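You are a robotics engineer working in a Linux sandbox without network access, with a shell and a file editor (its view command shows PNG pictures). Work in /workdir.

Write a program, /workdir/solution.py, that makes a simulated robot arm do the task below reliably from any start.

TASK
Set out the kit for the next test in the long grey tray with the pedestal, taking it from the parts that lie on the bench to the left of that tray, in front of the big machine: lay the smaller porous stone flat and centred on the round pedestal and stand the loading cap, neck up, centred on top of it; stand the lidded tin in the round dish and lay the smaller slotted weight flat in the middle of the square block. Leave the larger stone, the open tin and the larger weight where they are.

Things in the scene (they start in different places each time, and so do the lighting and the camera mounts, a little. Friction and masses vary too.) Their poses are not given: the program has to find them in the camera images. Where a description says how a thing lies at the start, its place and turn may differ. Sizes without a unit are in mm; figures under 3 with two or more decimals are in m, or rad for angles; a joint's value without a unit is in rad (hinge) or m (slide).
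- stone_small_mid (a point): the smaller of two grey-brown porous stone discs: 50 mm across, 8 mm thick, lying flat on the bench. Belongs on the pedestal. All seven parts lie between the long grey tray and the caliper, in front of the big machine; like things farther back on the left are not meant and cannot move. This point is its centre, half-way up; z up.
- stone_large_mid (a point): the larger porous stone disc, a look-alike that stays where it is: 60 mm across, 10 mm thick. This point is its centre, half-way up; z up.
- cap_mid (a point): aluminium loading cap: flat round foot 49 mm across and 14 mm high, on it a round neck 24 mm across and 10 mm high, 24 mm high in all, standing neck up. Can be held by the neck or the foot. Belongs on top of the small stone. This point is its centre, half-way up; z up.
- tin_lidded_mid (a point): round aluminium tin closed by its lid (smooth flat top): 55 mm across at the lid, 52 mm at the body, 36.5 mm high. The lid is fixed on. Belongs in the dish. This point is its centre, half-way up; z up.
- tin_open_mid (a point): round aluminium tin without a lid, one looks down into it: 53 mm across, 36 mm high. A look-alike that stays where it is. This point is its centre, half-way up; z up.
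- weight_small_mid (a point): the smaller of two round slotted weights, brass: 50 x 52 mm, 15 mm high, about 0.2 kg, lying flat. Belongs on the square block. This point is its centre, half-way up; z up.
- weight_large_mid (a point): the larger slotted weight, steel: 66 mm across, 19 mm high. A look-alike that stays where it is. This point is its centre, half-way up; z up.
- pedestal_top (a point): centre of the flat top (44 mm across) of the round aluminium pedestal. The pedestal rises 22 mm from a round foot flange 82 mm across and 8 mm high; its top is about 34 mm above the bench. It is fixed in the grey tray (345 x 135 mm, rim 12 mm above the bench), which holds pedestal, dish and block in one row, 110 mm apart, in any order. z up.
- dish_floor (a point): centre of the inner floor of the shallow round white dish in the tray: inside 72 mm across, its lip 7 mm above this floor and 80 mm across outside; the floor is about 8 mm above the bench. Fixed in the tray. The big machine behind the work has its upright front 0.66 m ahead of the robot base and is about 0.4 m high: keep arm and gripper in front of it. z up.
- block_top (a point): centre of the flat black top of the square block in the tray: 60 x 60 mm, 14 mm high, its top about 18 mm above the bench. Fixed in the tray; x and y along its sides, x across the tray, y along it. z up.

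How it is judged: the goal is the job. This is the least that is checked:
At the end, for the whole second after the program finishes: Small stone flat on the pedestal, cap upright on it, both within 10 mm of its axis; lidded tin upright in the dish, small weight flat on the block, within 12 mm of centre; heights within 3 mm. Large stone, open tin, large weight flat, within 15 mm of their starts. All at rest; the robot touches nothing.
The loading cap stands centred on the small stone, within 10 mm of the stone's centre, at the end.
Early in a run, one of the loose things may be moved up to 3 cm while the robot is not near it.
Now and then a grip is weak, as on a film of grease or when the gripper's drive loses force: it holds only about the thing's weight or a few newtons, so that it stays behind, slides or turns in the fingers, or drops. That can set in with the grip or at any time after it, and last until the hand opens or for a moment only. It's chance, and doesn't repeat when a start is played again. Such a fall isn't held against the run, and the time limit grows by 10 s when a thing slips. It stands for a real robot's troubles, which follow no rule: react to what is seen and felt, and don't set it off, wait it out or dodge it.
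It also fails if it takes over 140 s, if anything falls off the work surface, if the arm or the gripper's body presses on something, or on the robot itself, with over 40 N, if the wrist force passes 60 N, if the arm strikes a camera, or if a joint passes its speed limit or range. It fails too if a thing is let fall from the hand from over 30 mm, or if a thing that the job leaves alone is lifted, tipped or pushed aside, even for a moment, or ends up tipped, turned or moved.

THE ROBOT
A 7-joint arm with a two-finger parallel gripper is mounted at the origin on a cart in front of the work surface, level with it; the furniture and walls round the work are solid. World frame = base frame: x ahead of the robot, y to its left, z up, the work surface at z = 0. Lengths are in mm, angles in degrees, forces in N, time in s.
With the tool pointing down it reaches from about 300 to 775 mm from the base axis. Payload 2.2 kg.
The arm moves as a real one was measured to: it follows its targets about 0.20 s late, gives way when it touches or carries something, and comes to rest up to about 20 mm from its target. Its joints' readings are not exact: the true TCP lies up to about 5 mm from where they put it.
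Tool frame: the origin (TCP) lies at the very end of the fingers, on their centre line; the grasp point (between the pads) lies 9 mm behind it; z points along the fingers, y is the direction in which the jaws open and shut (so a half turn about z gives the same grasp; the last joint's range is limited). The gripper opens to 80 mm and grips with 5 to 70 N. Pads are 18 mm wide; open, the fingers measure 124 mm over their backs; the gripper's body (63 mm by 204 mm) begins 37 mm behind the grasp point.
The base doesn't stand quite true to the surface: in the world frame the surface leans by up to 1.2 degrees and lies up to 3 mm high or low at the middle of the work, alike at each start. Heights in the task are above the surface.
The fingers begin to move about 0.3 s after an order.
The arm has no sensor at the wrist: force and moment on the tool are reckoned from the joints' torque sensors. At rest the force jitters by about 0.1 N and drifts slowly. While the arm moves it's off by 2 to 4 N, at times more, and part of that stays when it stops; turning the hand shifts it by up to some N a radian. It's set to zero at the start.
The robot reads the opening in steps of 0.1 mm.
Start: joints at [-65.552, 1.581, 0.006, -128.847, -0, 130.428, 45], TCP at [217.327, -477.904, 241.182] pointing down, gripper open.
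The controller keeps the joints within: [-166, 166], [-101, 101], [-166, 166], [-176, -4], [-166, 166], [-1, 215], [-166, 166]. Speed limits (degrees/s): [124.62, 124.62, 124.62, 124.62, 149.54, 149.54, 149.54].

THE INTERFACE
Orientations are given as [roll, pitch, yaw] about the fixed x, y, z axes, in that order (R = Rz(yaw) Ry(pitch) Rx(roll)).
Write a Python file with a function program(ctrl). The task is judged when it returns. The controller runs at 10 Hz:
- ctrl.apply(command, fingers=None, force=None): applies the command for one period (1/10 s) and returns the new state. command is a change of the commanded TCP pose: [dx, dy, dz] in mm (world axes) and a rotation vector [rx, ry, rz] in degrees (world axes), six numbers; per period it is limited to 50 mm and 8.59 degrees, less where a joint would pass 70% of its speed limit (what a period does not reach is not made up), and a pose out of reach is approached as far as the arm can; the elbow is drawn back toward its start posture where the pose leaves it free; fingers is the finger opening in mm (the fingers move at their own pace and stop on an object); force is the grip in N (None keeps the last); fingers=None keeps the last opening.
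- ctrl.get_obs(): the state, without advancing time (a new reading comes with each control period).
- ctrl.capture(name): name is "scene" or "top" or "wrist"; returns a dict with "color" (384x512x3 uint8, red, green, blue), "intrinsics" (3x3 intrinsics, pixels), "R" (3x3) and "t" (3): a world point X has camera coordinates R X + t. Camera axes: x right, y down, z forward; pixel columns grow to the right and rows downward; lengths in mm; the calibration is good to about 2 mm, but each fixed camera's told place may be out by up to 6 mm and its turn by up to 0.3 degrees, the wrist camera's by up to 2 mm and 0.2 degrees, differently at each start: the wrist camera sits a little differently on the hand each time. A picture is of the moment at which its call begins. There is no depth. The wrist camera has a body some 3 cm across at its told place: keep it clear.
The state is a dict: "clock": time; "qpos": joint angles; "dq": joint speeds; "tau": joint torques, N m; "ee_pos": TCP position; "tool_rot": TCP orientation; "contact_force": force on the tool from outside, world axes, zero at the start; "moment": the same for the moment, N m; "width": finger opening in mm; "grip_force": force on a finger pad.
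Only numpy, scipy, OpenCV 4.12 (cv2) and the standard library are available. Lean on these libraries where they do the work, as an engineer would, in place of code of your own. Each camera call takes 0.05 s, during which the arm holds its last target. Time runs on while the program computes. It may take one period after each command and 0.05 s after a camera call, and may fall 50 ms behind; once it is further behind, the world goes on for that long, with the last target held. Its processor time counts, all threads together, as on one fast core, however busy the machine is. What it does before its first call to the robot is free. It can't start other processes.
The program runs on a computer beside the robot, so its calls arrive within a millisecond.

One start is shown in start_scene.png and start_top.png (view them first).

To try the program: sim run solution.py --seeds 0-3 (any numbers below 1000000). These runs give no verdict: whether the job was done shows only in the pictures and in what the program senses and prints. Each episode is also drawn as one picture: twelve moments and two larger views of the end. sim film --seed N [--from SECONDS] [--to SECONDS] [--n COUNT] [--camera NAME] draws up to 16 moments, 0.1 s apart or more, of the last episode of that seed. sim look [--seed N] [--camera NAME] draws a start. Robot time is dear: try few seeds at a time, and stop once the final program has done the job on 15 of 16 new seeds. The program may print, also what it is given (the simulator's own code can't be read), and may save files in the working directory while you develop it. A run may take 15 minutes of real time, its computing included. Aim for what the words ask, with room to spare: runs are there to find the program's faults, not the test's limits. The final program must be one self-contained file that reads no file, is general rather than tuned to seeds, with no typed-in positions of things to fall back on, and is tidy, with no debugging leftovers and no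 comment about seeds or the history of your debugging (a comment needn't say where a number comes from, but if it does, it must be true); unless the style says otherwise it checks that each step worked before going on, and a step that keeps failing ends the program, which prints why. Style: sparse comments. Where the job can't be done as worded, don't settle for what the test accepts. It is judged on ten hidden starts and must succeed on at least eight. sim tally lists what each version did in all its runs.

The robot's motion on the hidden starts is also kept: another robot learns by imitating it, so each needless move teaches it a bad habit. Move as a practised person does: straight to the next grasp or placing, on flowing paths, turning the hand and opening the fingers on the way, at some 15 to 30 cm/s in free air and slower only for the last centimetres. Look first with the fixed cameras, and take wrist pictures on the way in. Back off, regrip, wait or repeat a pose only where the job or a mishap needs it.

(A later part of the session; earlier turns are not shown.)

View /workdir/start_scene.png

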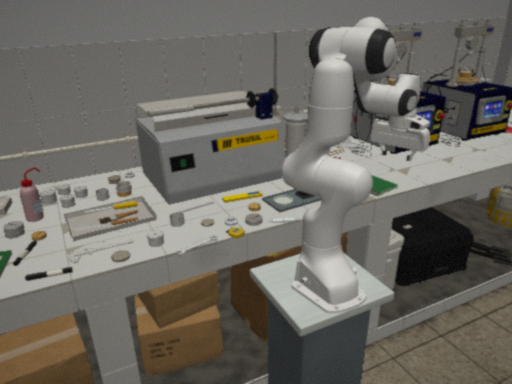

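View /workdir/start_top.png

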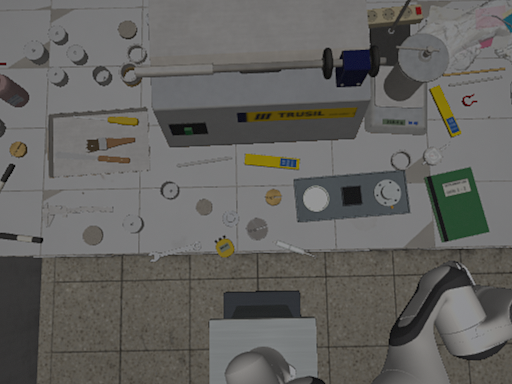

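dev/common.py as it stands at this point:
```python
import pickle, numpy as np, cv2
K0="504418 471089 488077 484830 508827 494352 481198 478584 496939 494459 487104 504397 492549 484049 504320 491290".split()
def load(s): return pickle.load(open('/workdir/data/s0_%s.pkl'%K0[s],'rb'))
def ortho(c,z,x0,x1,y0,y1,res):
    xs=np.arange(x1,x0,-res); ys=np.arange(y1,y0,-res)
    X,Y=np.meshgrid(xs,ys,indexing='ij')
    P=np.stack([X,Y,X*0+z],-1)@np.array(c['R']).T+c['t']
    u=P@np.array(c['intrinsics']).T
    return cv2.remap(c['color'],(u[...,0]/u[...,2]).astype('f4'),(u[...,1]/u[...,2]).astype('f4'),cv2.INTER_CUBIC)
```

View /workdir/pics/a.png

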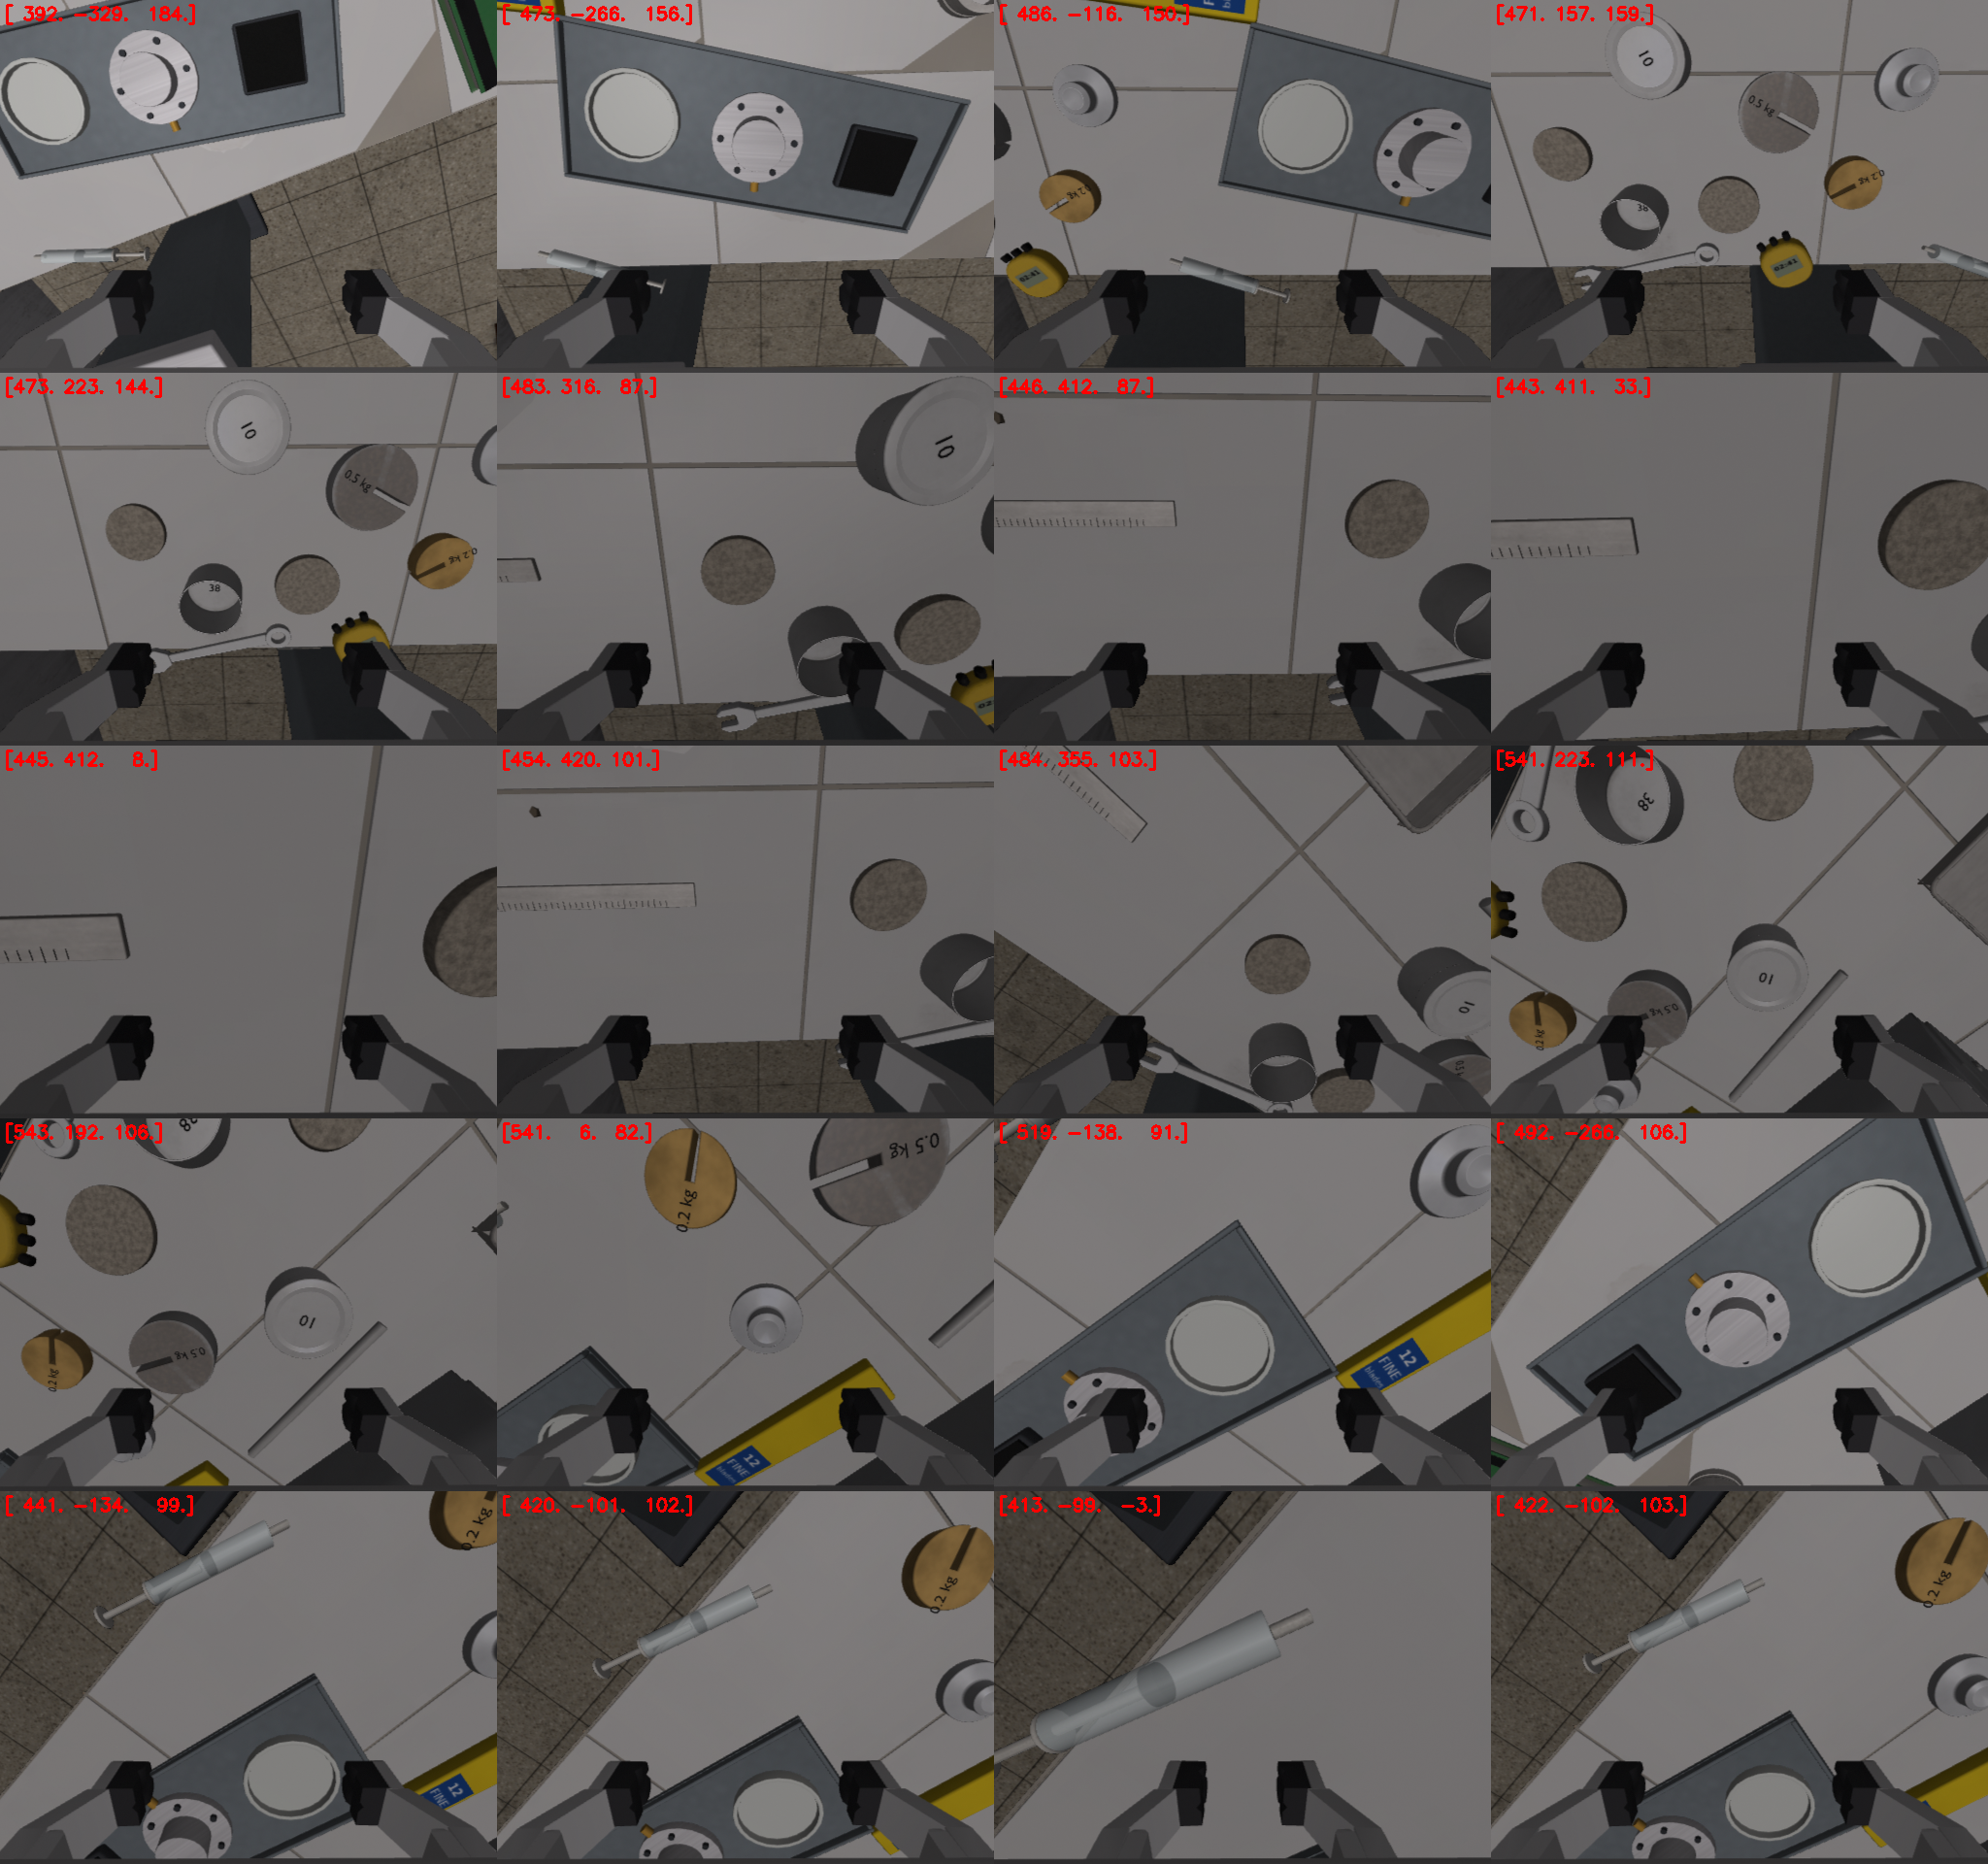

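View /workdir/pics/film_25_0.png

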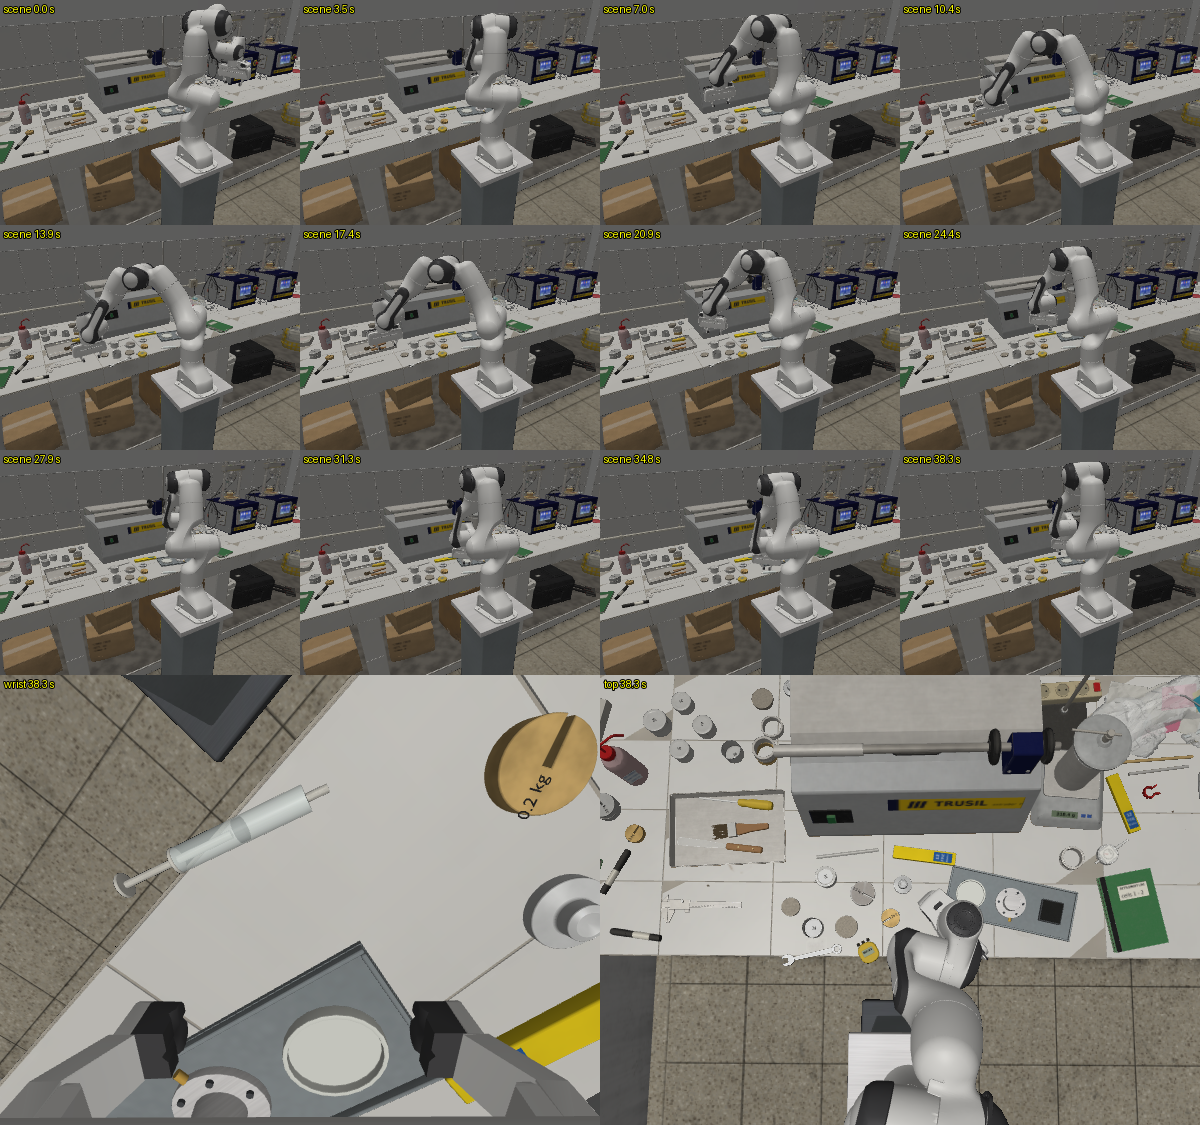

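```bash
cd /workdir/dev; cat > fitarm.py <<'E'
from common import *
from scipy.optimize import least_squares
log,pics=pickle.load(open('../data/p1.pkl','rb'))
log=log[:125]
T=np.array([o['clock'] for o in log]);U=np.array([o['cmd'][:3] for o in log]);X=np.array([o['ee_pos'] for o in log])
def sim(a,b):
    x=U[0].copy();y=x.copy();out=[];t=0;u=U[0]
    for k in range(len(T)):
        n=round((T[k]-t)/.05);t=T[k]
        for j in range(n):
            if j>=n-2:u=U[k]
            y+=a*(u-y); x+=b*(y-x)
        out.append(x.copy())
    return np.array(out)
def sim2(a,b):
    x=U[0].copy();v=x*0;out=[];t=0;u=U[0]
    for k in range(len(T)):
        n=round((T[k]-t)/.05);t=T[k]
        for j in range(n):
            if j>=n-2:u=U[k]
            v+=a*(u-x)-b*v; x+=v
        out.append(x.copy())
    return np.array(out)
np.set_printoptions(precision=1,suppress=True,linewidth=200)
for s in (sim,sim2):
    r=least_squares(lambda p:np.diff(s(*p)-X,axis=0).ravel(),[.3,.5]);print(list(r.x),np.std(r.fun))
print((X-sim2(*r.x))[::2].T)
# closeups
from scipy.spatial.transform import Rotation as Ro
P={'stone':(489,323,6),'cap':(540,6,10),'tin':(566,222,25),'brass':(459,50,8),'ped':(497,-268,15),'dish':(523,-165,5),'block':(476,-378,10)}
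rows=[]
for k,p in P.items():
    c=[]
    for q in pics:
        x=q['R']@p+q['t'];u=q['intrinsics']@x;u=u[:2]/u[2]
        if 40<u[0]<470 and 30<u[1]<260:c.append((x[2],u,q))
    c.sort(key=lambda a:a[0]);c=[c[i] for i in np.linspace(0,len(c)-1,6).astype(int)]
    rows.append(np.hstack([cv2.resize(cv2.getRectSubPix(q['color'],(int(279*(120 if k in 'ped dish block' else 90)/d),)*2,tuple(u)),(270,270),interpolation=cv2.INTER_CUBIC) for d,u,q in c]))
cv2.imwrite('../pics/a.png',cv2.convertScaleAbs(np.vstack(rows)[...,::-1],alpha=1.5))
q=pics[30];o=q['obs'];R=Ro.from_euler('xyz',o['tool_rot'],degrees=True).as_matrix()
for q in pics[::9]:
    o=q['obs'];R=Ro.from_euler('xyz',o['tool_rot'],degrees=True).as_matrix()
    print(np.round(R.T@(-q['R'].T@q['t']-o['ee_pos']),2).tolist())
E
python3 fitarm.py
```

View /workdir/pics/a.png

```text
[np.float64(0.30747335347645927), np.float64(0.30747863190105845)] 1.4015834441314887
[np.float64(0.05653075603010823), np.float64(0.2623875773084651)] 1.0949676819708
[[ -0.9  -2.1  -3.4  -0.7  -2.1  -1.8  -2.2  -9.4 -12.5 -12.9 -12.7 -10.3  -9.2  -7.9  -7.3  -7.3  -7.3  -4.4   1.2   3.7   5.8   5.5   3.6  -0.4  -7.3  -8.5  -8.1  -6.6  -5.5  -4.9  -4.7  -4.5
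   -4.3  -6.   -9.3 -12.4 -12.7 -11.4  -8.   -6.2  -5.7  -5.5  -5.   -4.8  -4.5  -5.9  -5.6  -3.9  -1.5  -1.2  -2.1  -2.6  -2.7  -4.   -5.7  -6.6  -6.2  -5.3  -4.6  -4.6  -4.7  -4.8  -5.1]
 [  1.4   0.6  -0.3   1.5  -0.1   1.9   4.1   3.6   5.3   4.1   3.1   3.9   3.6   4.    4.4   4.    2.6  -0.8  -2.9  -7.3  -5.1  -1.8  -7.   -5.8  -6.6 -10.1  -7.8  -6.5  -6.2  -5.1  -3.8  -3.5
   -4.6  -6.2  -7.5  -5.8  -6.5  -8.9 -10.4  -9.3  -7.3  -6.3  -6.9  -7.9  -8.7  -5.8  -5.6  -8.   -9.8  -8.9  -6.9  -5.8  -5.7  -7.2  -8.9  -9.5  -9.1  -8.2  -7.3  -7.3  -7.2  -7.2  -7.5]
 [ -3.6  -3.3  -3.1  -3.7  -2.6  -1.1  -0.4  -0.5  -0.6  -0.6  -1.4  -2.1  -2.5  -3.1  -3.6  -3.7  -3.9  -4.   -8.6 -11.1 -10.1  -9.2  -8.1  -7.3  -3.7  -1.4  -2.6  -3.9  -4.3  -4.5  -4.8  -5.
   -4.7  -2.3   1.2   2.1   1.3   0.1  -0.3  -1.2  -2.7  -3.6  -3.8  -2.8  -2.   -2.1  -2.8  -3.4  -3.9  -4.   -4.   -4.1  -3.5  -1.6   0.6  -1.5  -1.5   0.2   0.3  -1.4  -2.5  -2.1  -1.4]]
[77.45, 0.79, -91.7]
[77.44, 0.79, -91.69]
[77.44, 0.76, -91.67]
[77.47, 0.79, -91.68]
[77.44, 0.81, -91.65]
[77.42, 0.77, -91.69]
[77.45, 0.79, -91.69]
[77.45, 0.81, -91.69]
[77.48, 0.78, -91.67]
```

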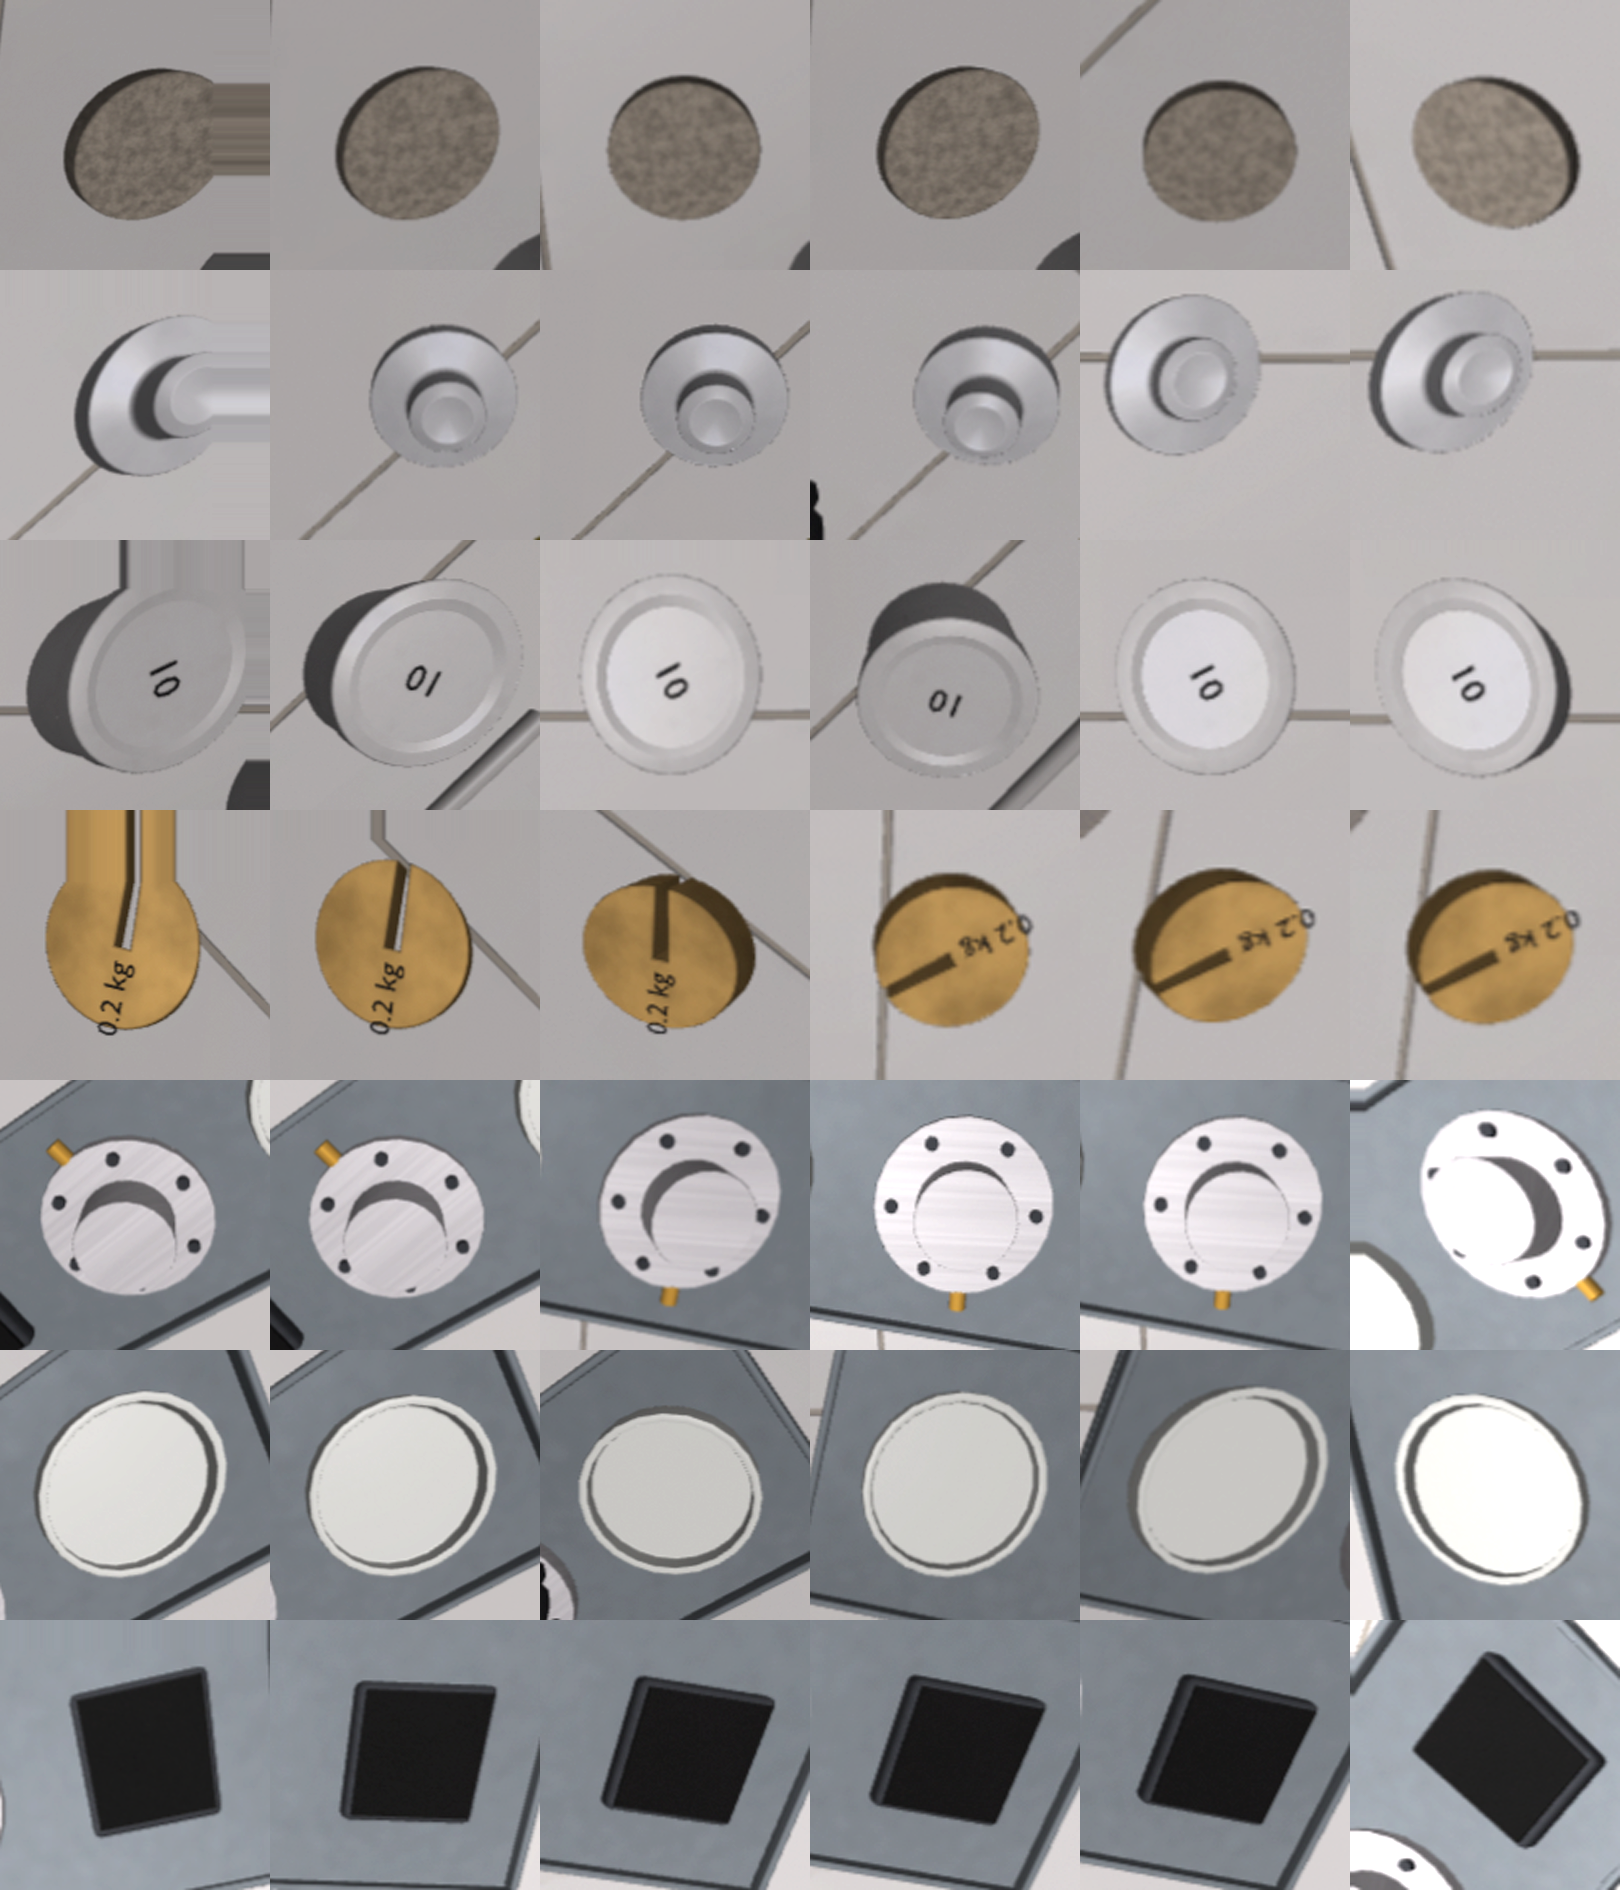

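```bash
cd /workdir/dev; cat > vis.py <<'E'
from collections import namedtuple

import cv2
import numpy as np
from scipy import ndimage, optimize
from scipy.spatial.transform import Rotation

cv2.setNumThreads(1)

# A rim is (radius, height, side, sign): the side of it that shows, and whether the
# picture gets brighter (+1) or darker (-1) going outward across it (0: either).
NEAR, FAR, ALL = 1, -1, 0
Shape = namedtuple("Shape", "radius height rims square", defaults=[False])


def drum(radius, shoulder, foot=None):
    return [(radius, shoulder, NEAR, -1), (radius, shoulder, FAR, 0), (foot or radius, 0, NEAR, 1)]


PARTS = {
    "weight": Shape(25, 15, drum(25, 15)),
    "tin": Shape(27.5, 36.5, drum(27.5, 34, 26)),
    "stone": Shape(25, 8, drum(25, 8)),
    "cap": Shape(24.5, 24, drum(24.5, 8) + drum(12, 23)[:2]),
    "large weight": Shape(33, 19, drum(33, 19)),
    "open tin": Shape(26.5, 36, [(26.5, 36, FAR, 1), (26, 0, NEAR, 1)]),
    "large stone": Shape(30, 10, drum(30, 10)),
}
SEATS = {
    "block": Shape(42, 0, [(30, 0, FAR, 1), (30, -14, NEAR, 1)], True),
    "dish": Shape(40, 7, [(40, 7, ALL, -1)]),
    "pedestal": Shape(41, 0, [(41, -22, ALL, -1), (22, 0, NEAR, -1), (22, -22, NEAR, 1)]),
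}
SHAPES = {**PARTS, **SEATS}
SEAT_HEIGHT = {"block": 18, "dish": 8, "pedestal": 34}


def unit(deg):
    a = np.radians(deg)
    return np.stack([np.cos(a), np.sin(a)], -1)


def sample(image, uv, border=cv2.BORDER_REPLICATE):
    return cv2.remap(image, uv.astype(np.float32), None, cv2.INTER_LINEAR, borderMode=border)


class View:
    """One calibrated picture."""

    def __init__(self, shot):
        K, R, t = (np.asarray(shot[k], float) for k in ("intrinsics", "R", "t"))
        self.P = K @ np.column_stack([R, t])
        self.eye = -R.T @ t
        self.focal = K[0, 0]
        self.color = shot["color"].astype(np.float32)
        self.tone = np.log(self.color[..., 2] + 12)
        self.clear = np.zeros(self.tone.shape, np.float32)
        self.clear[3:-3, 3:-3] = 1

    def project(self, points):
        h = points @ self.P[:, :3].T + self.P[:, 3]
        return h[..., :2] / np.maximum(h[..., 2:], 1)

    def shows(self, points):
        return sample(self.clear, self.project(points)[None], cv2.BORDER_CONSTANT)[0] > 0.99

    def plan(self, image, corner, size, z, step):
        """The image laid out on the level plane z; rows run along x, columns along y."""
        grid = np.array([[0, step, corner[0]], [step, 0, corner[1]], [0, 0, z], [0, 0, 1]])
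        return cv2.warpPerspective(image, self.P @ grid, (int(size[1]), int(size[0])),
                                   flags=cv2.INTER_LINEAR | cv2.WARP_INVERSE_MAP)


def outline(view, shape, at, heading=0, count=48):
    """Points, outward normals and signs of the rims that face the camera, about the shape's origin."""
    angles = (np.arange(count) + 0.5) * 360 / count
    normal = spoke = unit(angles + heading)
    if shape.square:
        normal = unit(np.round(angles / 90) * 90 + heading)
        spoke = spoke / (spoke * normal).sum(1, keepdims=True)
    rows = []
    for radius, height, side, sign in shape.rims:
        points = np.column_stack([radius * spoke, np.full(count, height)])
        sight = view.eye - at - points
        facing = (sight[:, :2] * normal).sum(1) / sight[:, 2]
        keep = {NEAR: facing > 0.08, FAR: facing < 0, ALL: np.full(count, True)}[side]
        rows.append(np.column_stack([points, normal, np.zeros(count), np.full(count, sign)])[keep])
    rows = np.vstack(rows)
    return rows[:, :3], rows[:, 3:6], rows[:, 6]


def votes(view, shape, at, reach, heading=0, step=1.5):
    """How well the outline matches the picture's edges on a grid of places round `at`."""
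    points, normals, signs = outline(view, shape, at, heading, 32)
    half = np.ceil(np.broadcast_to(reach, 2) / step).astype(int)
    pad = int(np.abs(points[:, :2]).max() / step) + 3
    corner, size = at[:2] - (half + pad) * step, 2 * (half + pad) + 1
    total = np.zeros(2 * half + 1, np.float32)
    for height in np.unique(points[:, 2]):
        level = (corner, size, at[2] + height, step)
        patch = cv2.GaussianBlur(view.plan(view.tone, *level), (0, 0), 0.8)
        gx, gy = cv2.Sobel(patch, -1, 0, 1, scale=1 / 8), cv2.Sobel(patch, -1, 1, 0, scale=1 / 8)
        scale = cv2.erode(view.plan(view.clear, *level), None) / np.sqrt(gx * gx + gy * gy + 0.015 ** 2)
        gx, gy = gx * scale, gy * scale
        for k in np.flatnonzero(points[:, 2] == height):
            i, j = pad + np.round(points[k, :2] / step).astype(int)
            window = np.s_[i:i + total.shape[0], j:j + total.shape[1]]
            nx, ny = normals[k, :2].tolist()
            across, along = nx * gx[window] + ny * gy[window], nx * gy[window] - ny * gx[window]
            total += (float(signs[k]) * across if signs[k] else np.abs(across)) - np.abs(along)
    places = np.moveaxis(np.indices(total.shape), 0, -1) * step + at[:2] - half * step
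    return total / len(points), places


Fit = namedtuple("Fit", "at support cover tilt")


def refine(view, shape, at, heading=0, z_doubt=6.0, tilting=False):
    """Fit the outline to sub-pixel edges. Returns None if too little of it shows."""
    def place(pose, points):
        return pose[:3] + (Rotation.from_rotvec([*pose[3:], 0]).apply(points) if tilting else points)

    pose = np.r_[at, 0, 0] if tilting else np.array(at, float)
    for span in (4.5, 2.5, 1.5):
        points, normals, signs = outline(view, shape, pose[:3], heading)
        seen = view.shows(place(pose, points))
        if seen.sum() < 14:
            return None
        points, normals, signs = points[seen], normals[seen], signs[seen]
        uv = view.project(place(pose, points))
        tangent = view.project(place(pose, points + np.cross([0, 0, 1], normals))) - uv
        outward = view.project(place(pose, points + normals)) - uv
        n = tangent[:, ::-1] * [1, -1]
        n *= (np.sign((n * outward).sum(1)) / np.linalg.norm(n, axis=1))[:, None]
        pixel = np.linalg.norm(view.eye - pose[:3]) / view.focal
        width = max(span / pixel, 2)
        offsets = np.arange(-width - 2, width + 2.01, 0.25)
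        profile = sample(view.tone, uv[:, None] + offsets[:, None] * n[:, None])
        slope = ndimage.gaussian_filter1d(np.exp(profile), 2.5, order=1) * 4 / np.exp(profile).max(1, keepdims=True)
        slope = np.where(signs[:, None] == 0, np.abs(slope), slope * signs[:, None])
        best = (slope * np.exp(-0.3 * (offsets / width) ** 2) * (np.abs(offsets) <= width)).argmax(1)
        strength = slope[np.arange(len(best)), best]
        edges = uv + offsets[best, None] * n
        trust = np.clip(strength / 0.08, 0, 1)

        def gaps(p):
            return ((view.project(place(p, points)) - edges) * n).sum(1)

        pose = optimize.least_squares(
            lambda p: np.r_[trust * gaps(p), (p[2] - at[2]) / z_doubt, 2 * p[3:]], pose,
            loss="cauchy", f_scale=max(0.3 * width, 0.5), x_scale="jac", max_nfev=6).x
    good = (np.abs(gaps(pose)) < max(0.9, 0.6 / pixel)) & (strength > 0.02)
    return Fit(pose[:3], good.mean(), seen.mean(), pose[3:] if tilting else np.zeros(2))


def locate(view, shape, at, reach, heading=0, z_doubt=6.0):
    score, places = votes(view, shape, at, reach, heading)
    best = places[np.unravel_index(score.argmax(), score.shape)]
    return refine(view, shape, np.r_[best, at[2]], heading, z_doubt)
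E
cat > t1.py <<'E'
from common import *
from vis import *
import time
np.set_printoptions(precision=1,suppress=True,linewidth=200)
log,pics=pickle.load(open('../data/p1.pkl','rb'))
P={'stone':(489,323,0),'cap':(540,6,0),'tin':(566,222,0),'weight':(459,50,0),'pedestal':(497,-268,30),'dish':(523,-165,5),'block':(476,-378,14),'open tin':(432,258,0),'large stone':(434,170,0),'large weight':(525,125,0)}
for k,p in P.items():
    p=np.array(p,float);print(k);last=None
    for q in pics:
        v=View(q);v.clear[275:]=0
        if not v.shows(p[None]+[0,0,10])[0]:continue
        if last is not None and np.linalg.norm(v.eye-last)<25:continue
        last=v.eye
        t=time.time();f=locate(v,SHAPES[k],p,35,-12.5);t=time.time()-t
        if f:print('  ',f.at,'%.2f %.2f'%f[1:3],v.eye-p,'%.0fms'%(t*1e3), round(q['obs']['tool_rot'][2]))
E
OMP_NUM_THREADS=1 python3 t1.py
```

```text
stone
   [482.1 321.1   0.5] 0.98 1.00 [  60.5 -166.8  249.8] 17ms 1
   [482.8 320.8   1. ] 0.98 1.00 [  61.1 -131.8  248.3] 7ms 0
   [483.  320.7   1.1] 0.98 1.00 [  62.3 -100.2  234.7] 7ms 0
   [483.6 320.3   2.1] 0.98 1.00 [ 63.8 -46.3 204.9] 8ms 0
   [483.7 320.    2.1] 0.98 1.00 [ 68.4  -9.7 180.1] 7ms 0
   [483.9 319.8   2.1] 1.00 1.00 [ 64.   16.7 179.2] 8ms 1
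   [484.8 319.4   2. ] 1.00 1.00 [ 45.1  60.8 179.6] 7ms 1
   [485.3 318.9   1.8] 0.98 1.00 [ 34.2  89.2 178.8] 7ms 1
   [484.6 319.1   2.5] 0.93 0.82 [ 33.1  88.5 123.7] 8ms 0
   [485.1 318.4   1.7] 0.98 1.00 [ 44.6  98.9 174.9] 7ms 0
   [485.5 316.7   1.7] 1.00 1.00 [ 42.2  60.4 196. ] 8ms 71
   [486.5 317.2   3.4] 1.00 1.00 [ 26.2  21.9 199.4] 6ms 97
   [486.6 317.    3.1] 1.00 1.00 [ 10.9 -17.8 202. ] 6ms 119
   [486.7 317.1   2.7] 0.94 0.51 [  1.5 -46.2 202.4] 7ms 134
cap
   [544.3  16.2  -1.9] 0.81 1.00 [  25.8 -121.8  239.8] 9ms 1
   [546.6  15.7   4.2] 1.00 1.00 [ 23.5 -15.6 241.4] 7ms 1
   [548.  17.   2.] 0.96 1.00 [ 15.9  81.6 243.1] 9ms 1
   [549.   16.4  -0.4] 0.86 1.00 [  9.5 150.2 249.8] 9ms 1
   [549.6  15.5  -1.7] 0.82 0.94 [ 10.1 185.2 248.3] 9ms 0
   [550.6  13.8  -3.2] 0.72 1.00 [-47.9  96.4 178.1] 11ms 134
   [549.6  14.9  -1.5] 0.82 1.00 [-50.1  59.4 174.6] 9ms 134
   [548.6  15.1  -2.1] 0.84 1.00 [-59.  -12.  177.6] 10ms 134
   [548.3  16.8  -6. ] 0.79 0.70 [-72.5 -86.7 182.6] 9ms 134
   [544.7  15.1   1.8] 0.97 0.30 [-150.4  -86.5  193.3] 8ms 135
   [551.7  18.2  -6.6] 0.88 0.63 [-168.3  -56.4  195.4] 9ms 135
tin
   [561.4 220.6  10.3] 0.86 1.00 [ -10.1 -134.4  243.1] 8ms 1
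   [562.3 222.3  10.5] 0.84 1.00 [-16.5 -65.8 249.8] 8ms 1
   [562.5 221.7  -4.3] 0.64 1.00 [-15.9 -30.8 248.3] 7ms 0
   [563.2 222.9   6.9] 0.90 1.00 [-14.7   0.8 234.7] 8ms 0
   [564.3 223.1  -3.4] 0.52 0.87 [-13.2  54.7 204.9] 8ms 0
   [564.6 226.3  11.9] 0.68 0.70 [ -8.6  91.3 180.1] 7ms 0
   [564.5 229.9  17.3] 0.62 0.57 [-13.  117.7 179.2] 8ms 1
   [563.9 234.8  20.3] 0.83 0.51 [-25.7 188.3 193.1] 8ms 45
   [566.9 216.7  -0.6] 0.12 0.51 [-34.8 161.4 196. ] 6ms 71
   [563.7 226.9  17. ] 0.82 0.58 [-50.8 122.9 199.4] 7ms 97
   [565.  222.9  11.3] 0.80 0.77 [-66.1  83.2 202. ] 7ms 119
   [564.9 222.4  10.7] 0.92 1.00 [-75.5  54.8 202.4] 8ms 134
   [567.6 220.6  -2.1] 0.50 1.00 [-74.6  27.5 197.4] 8ms 134
   [566.4 222.4  -2.4] 0.41 1.00 [-72.7 -43.2 187.7] 7ms 134
weight
   [451.6  49.2  -4.5] 0.96 1.00 [ 106.8 -165.8  239.8] 7ms 1
   [453.7  48.3  -3.6] 0.97 1.00 [104.5 -59.6 241.4] 6ms 1
   [455.4  47.8  -3.2] 1.00 1.00 [ 96.9  37.6 243.1] 6ms 1
   [456.6  47.3  -3.2] 0.97 1.00 [ 90.5 106.2 249.8] 6ms 1
   [456.9  46.7  -3.7] 0.94 1.00 [ 91.1 141.2 248.3] 6ms 0
   [456.9  45.8  -4.2] 0.95 1.00 [ 92.3 172.8 234.7] 7ms 0
   [460.4  41.6  -4.2] 0.93 0.66 [ 31.5 226.8 202.4] 7ms 134
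   [460.2  43.2  -3. ] 0.97 0.87 [ 32.4 199.5 197.4] 7ms 134
   [459.2  44.9  -2.7] 0.96 1.00 [ 34.3 128.8 187.7] 7ms 134
   [458.2  46.3  -2.4] 0.98 1.00 [ 33.1  52.4 178.1] 7ms 134
   [458.   46.8  -1.6] 0.97 1.00 [ 30.9  15.4 174.6] 6ms 134
   [457.   50.1  -6.5] 0.90 0.44 [ -69.4 -130.5  193.3] 8ms 135
   [456.8  49.   -3.8] 0.96 0.86 [ -87.3 -100.4  195.4] 7ms 135
pedestal
   [ 494.8 -273.3   24.8] 0.99 1.00 [-105.7 -167.   265.3] 8ms -39
   [ 495.7 -274.5   24.7] 1.00 1.00 [-33.2 -92.7 244.4] 7ms -22
   [ 496.  -275.7   24.9] 1.00 1.00 [ 20.1 -33.7 228.6] 6ms -9
   [ 496.1 -276.6   25.3] 1.00 1.00 [ 48.2  -5.1 219.3] 7ms -3
   [ 497.3 -277.3   26. ] 1.00 1.00 [ 66.6  62.8 208.4] 8ms 1
   [ 499.  -277.9   27. ] 0.98 1.00 [ 68.8 152.2 209.8] 8ms 1
   [ 501.  -277.8   26.7] 1.00 1.00 [-56.5  73.6 166.7] 8ms 134
dish
   [ 517.9 -165.4   -0.2] 1.00 0.83 [ -59.2 -195.7  269.4] 6ms -22
   [ 518.3 -166.6    0.4] 1.00 1.00 [  -5.9 -136.7  253.6] 6ms -9
   [ 518.5 -167.2    0.1] 1.00 1.00 [  22.2 -108.1  244.3] 5ms -3
   [ 519.4 -167.7    0.4] 1.00 1.00 [ 40.6 -40.2 233.4] 5ms 1
   [ 521.1 -168.9    0.9] 1.00 1.00 [ 42.8  49.2 234.8] 5ms 1
   [ 523.2 -169.8    1.6] 1.00 1.00 [ 40.5 155.4 236.4] 6ms 1
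   [ 525.1 -169.8    2.2] 1.00 0.77 [-55.5  84.3 177.6] 6ms 134
   [ 524.  -169.     1.7] 1.00 1.00 [-72.8  14.5 183.1] 5ms 134
   [ 523.2 -168.6    0.9] 1.00 1.00 [-82.5 -29.4 191.7] 5ms 134
   [ 524.5 -168.4    1.7] 1.00 0.90 [-106.2   23.9  186.3] 6ms 135
block
   [ 467. -384.   14.] 0.00 0.75 [-211.9 -159.   309.8] 6ms -63
   [ 467. -384.   14.] 0.00 1.00 [-159.6 -121.2  297.6] 5ms -53
   [ 473.7 -381.3    0.3] 1.00 0.90 [-84.7 -57.  281.3] 6ms -39
   [ 473.3 -383.2    7.6] 1.00 1.00 [-12.2  17.3 260.4] 7ms -22
   [ 473.8 -385.9    3.5] 0.94 1.00 [ 41.1  76.3 244.6] 7ms -9
   [ 476.9 -384.4   10. ] 0.25 1.00 [ 69.2 104.9 235.3] 6ms -3
   [ 477.5 -382.5   14. ] 0.03 0.97 [ 87.6 172.8 224.4] 6ms 1
open tin
   [423.5 256.   -1.3] 1.00 1.00 [ 123.9 -170.4  243.1] 7ms 1
   [425.  255.2  -0.9] 1.00 1.00 [ 117.5 -101.8  249.8] 6ms 1
   [425.8 254.9  -0.5] 1.00 1.00 [118.1 -66.8 248.3] 7ms 0
   [426.2 254.6   0.1] 0.98 1.00 [119.3 -35.2 234.7] 6ms 0
   [426.2 254.3  -0.8] 1.00 0.61 [120.8  18.7 204.9] 7ms 0
   [429.8 255.5   6.1] 1.00 0.43 [125.4  55.3 180.1] 6ms 0
   [427.5 254.6   2. ] 0.95 0.47 [121.   81.7 179.2] 8ms 1
   [427.5 253.8   0.9] 0.93 0.58 [102.1 125.8 179.6] 7ms 1
   [431.1 258.    7.5] 1.00 0.44 [ 91.2 154.2 178.8] 7ms 1
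   [428.9 251.1   0.1] 0.98 1.00 [ 83.2  86.9 199.4] 8ms 97
   [429.7 251.8   0.4] 0.93 1.00 [ 67.9  47.2 202. ] 8ms 119
   [430.2 252.7   1.4] 1.00 0.68 [ 58.5  18.8 202.4] 7ms 134
large stone
   [427.5 167.7  -3. ] 0.97 1.00 [ 129.5 -179.6  241.4] 8ms 1
   [429.6 167.1  -1.7] 0.98 1.00 [121.9 -82.4 243.1] 8ms 1
   [430.6 166.9  -1.9] 1.00 1.00 [115.5 -13.8 249.8] 8ms 1
   [431.  166.6  -2.1] 1.00 1.00 [116.1  21.2 248.3] 8ms 0
   [431.2 166.4  -2.1] 1.00 1.00 [117.3  52.8 234.7] 7ms 0
   [431.2 165.7  -2.5] 0.97 1.00 [118.8 106.7 204.9] 7ms 0
   [431.2 164.7  -2.6] 0.96 0.75 [123.4 143.3 180.1] 8ms 0
   [431.4 164.1  -2.6] 1.00 0.56 [119.  169.7 179.2] 8ms 1
   [434.4 162.9  -1.9] 0.98 1.00 [ 65.9 135.2 202. ] 8ms 119
   [434.8 163.5  -1.7] 1.00 1.00 [ 56.5 106.8 202.4] 8ms 134
   [434.4 163.9  -1.5] 1.00 1.00 [ 57.4  79.5 197.4] 8ms 134
   [433.3 164.4  -2.2] 1.00 0.68 [ 59.3   8.8 187.7] 7ms 134
large weight
   [519.3 124.8  -1.4] 0.97 1.00 [  38.5 -134.6  241.4] 7ms 1
   [522.1 123.9   3. ] 0.91 1.00 [ 30.9 -37.4 243.1] 6ms 1
   [522.8 125.1   2.6] 0.97 1.00 [ 24.5  31.2 249.8] 6ms 1
   [523.  124.5   0.6] 0.98 1.00 [ 25.1  66.2 248.3] 7ms 0
   [523.1 124.4   0.1] 0.93 1.00 [ 26.3  97.8 234.7] 7ms 0
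   [523.5 123.7  -0.3] 0.94 0.72 [ 27.8 151.7 204.9] 8ms 0
   [526.3 120.9  -0.6] 0.97 0.61 [-32.  157.5 203. ] 8ms 131
   [525.8 121.8   0.3] 0.93 0.83 [-33.6 124.5 197.4] 8ms 134
   [524.5 122.6   0.4] 0.96 1.00 [-31.7  53.8 187.7] 8ms 134
   [522.9 122.8   0.7] 0.95 1.00 [-32.9 -22.6 178.1] 7ms 134
   [522.8 123.2  -0.8] 0.93 0.75 [-35.1 -59.6 174.6] 7ms 134
```

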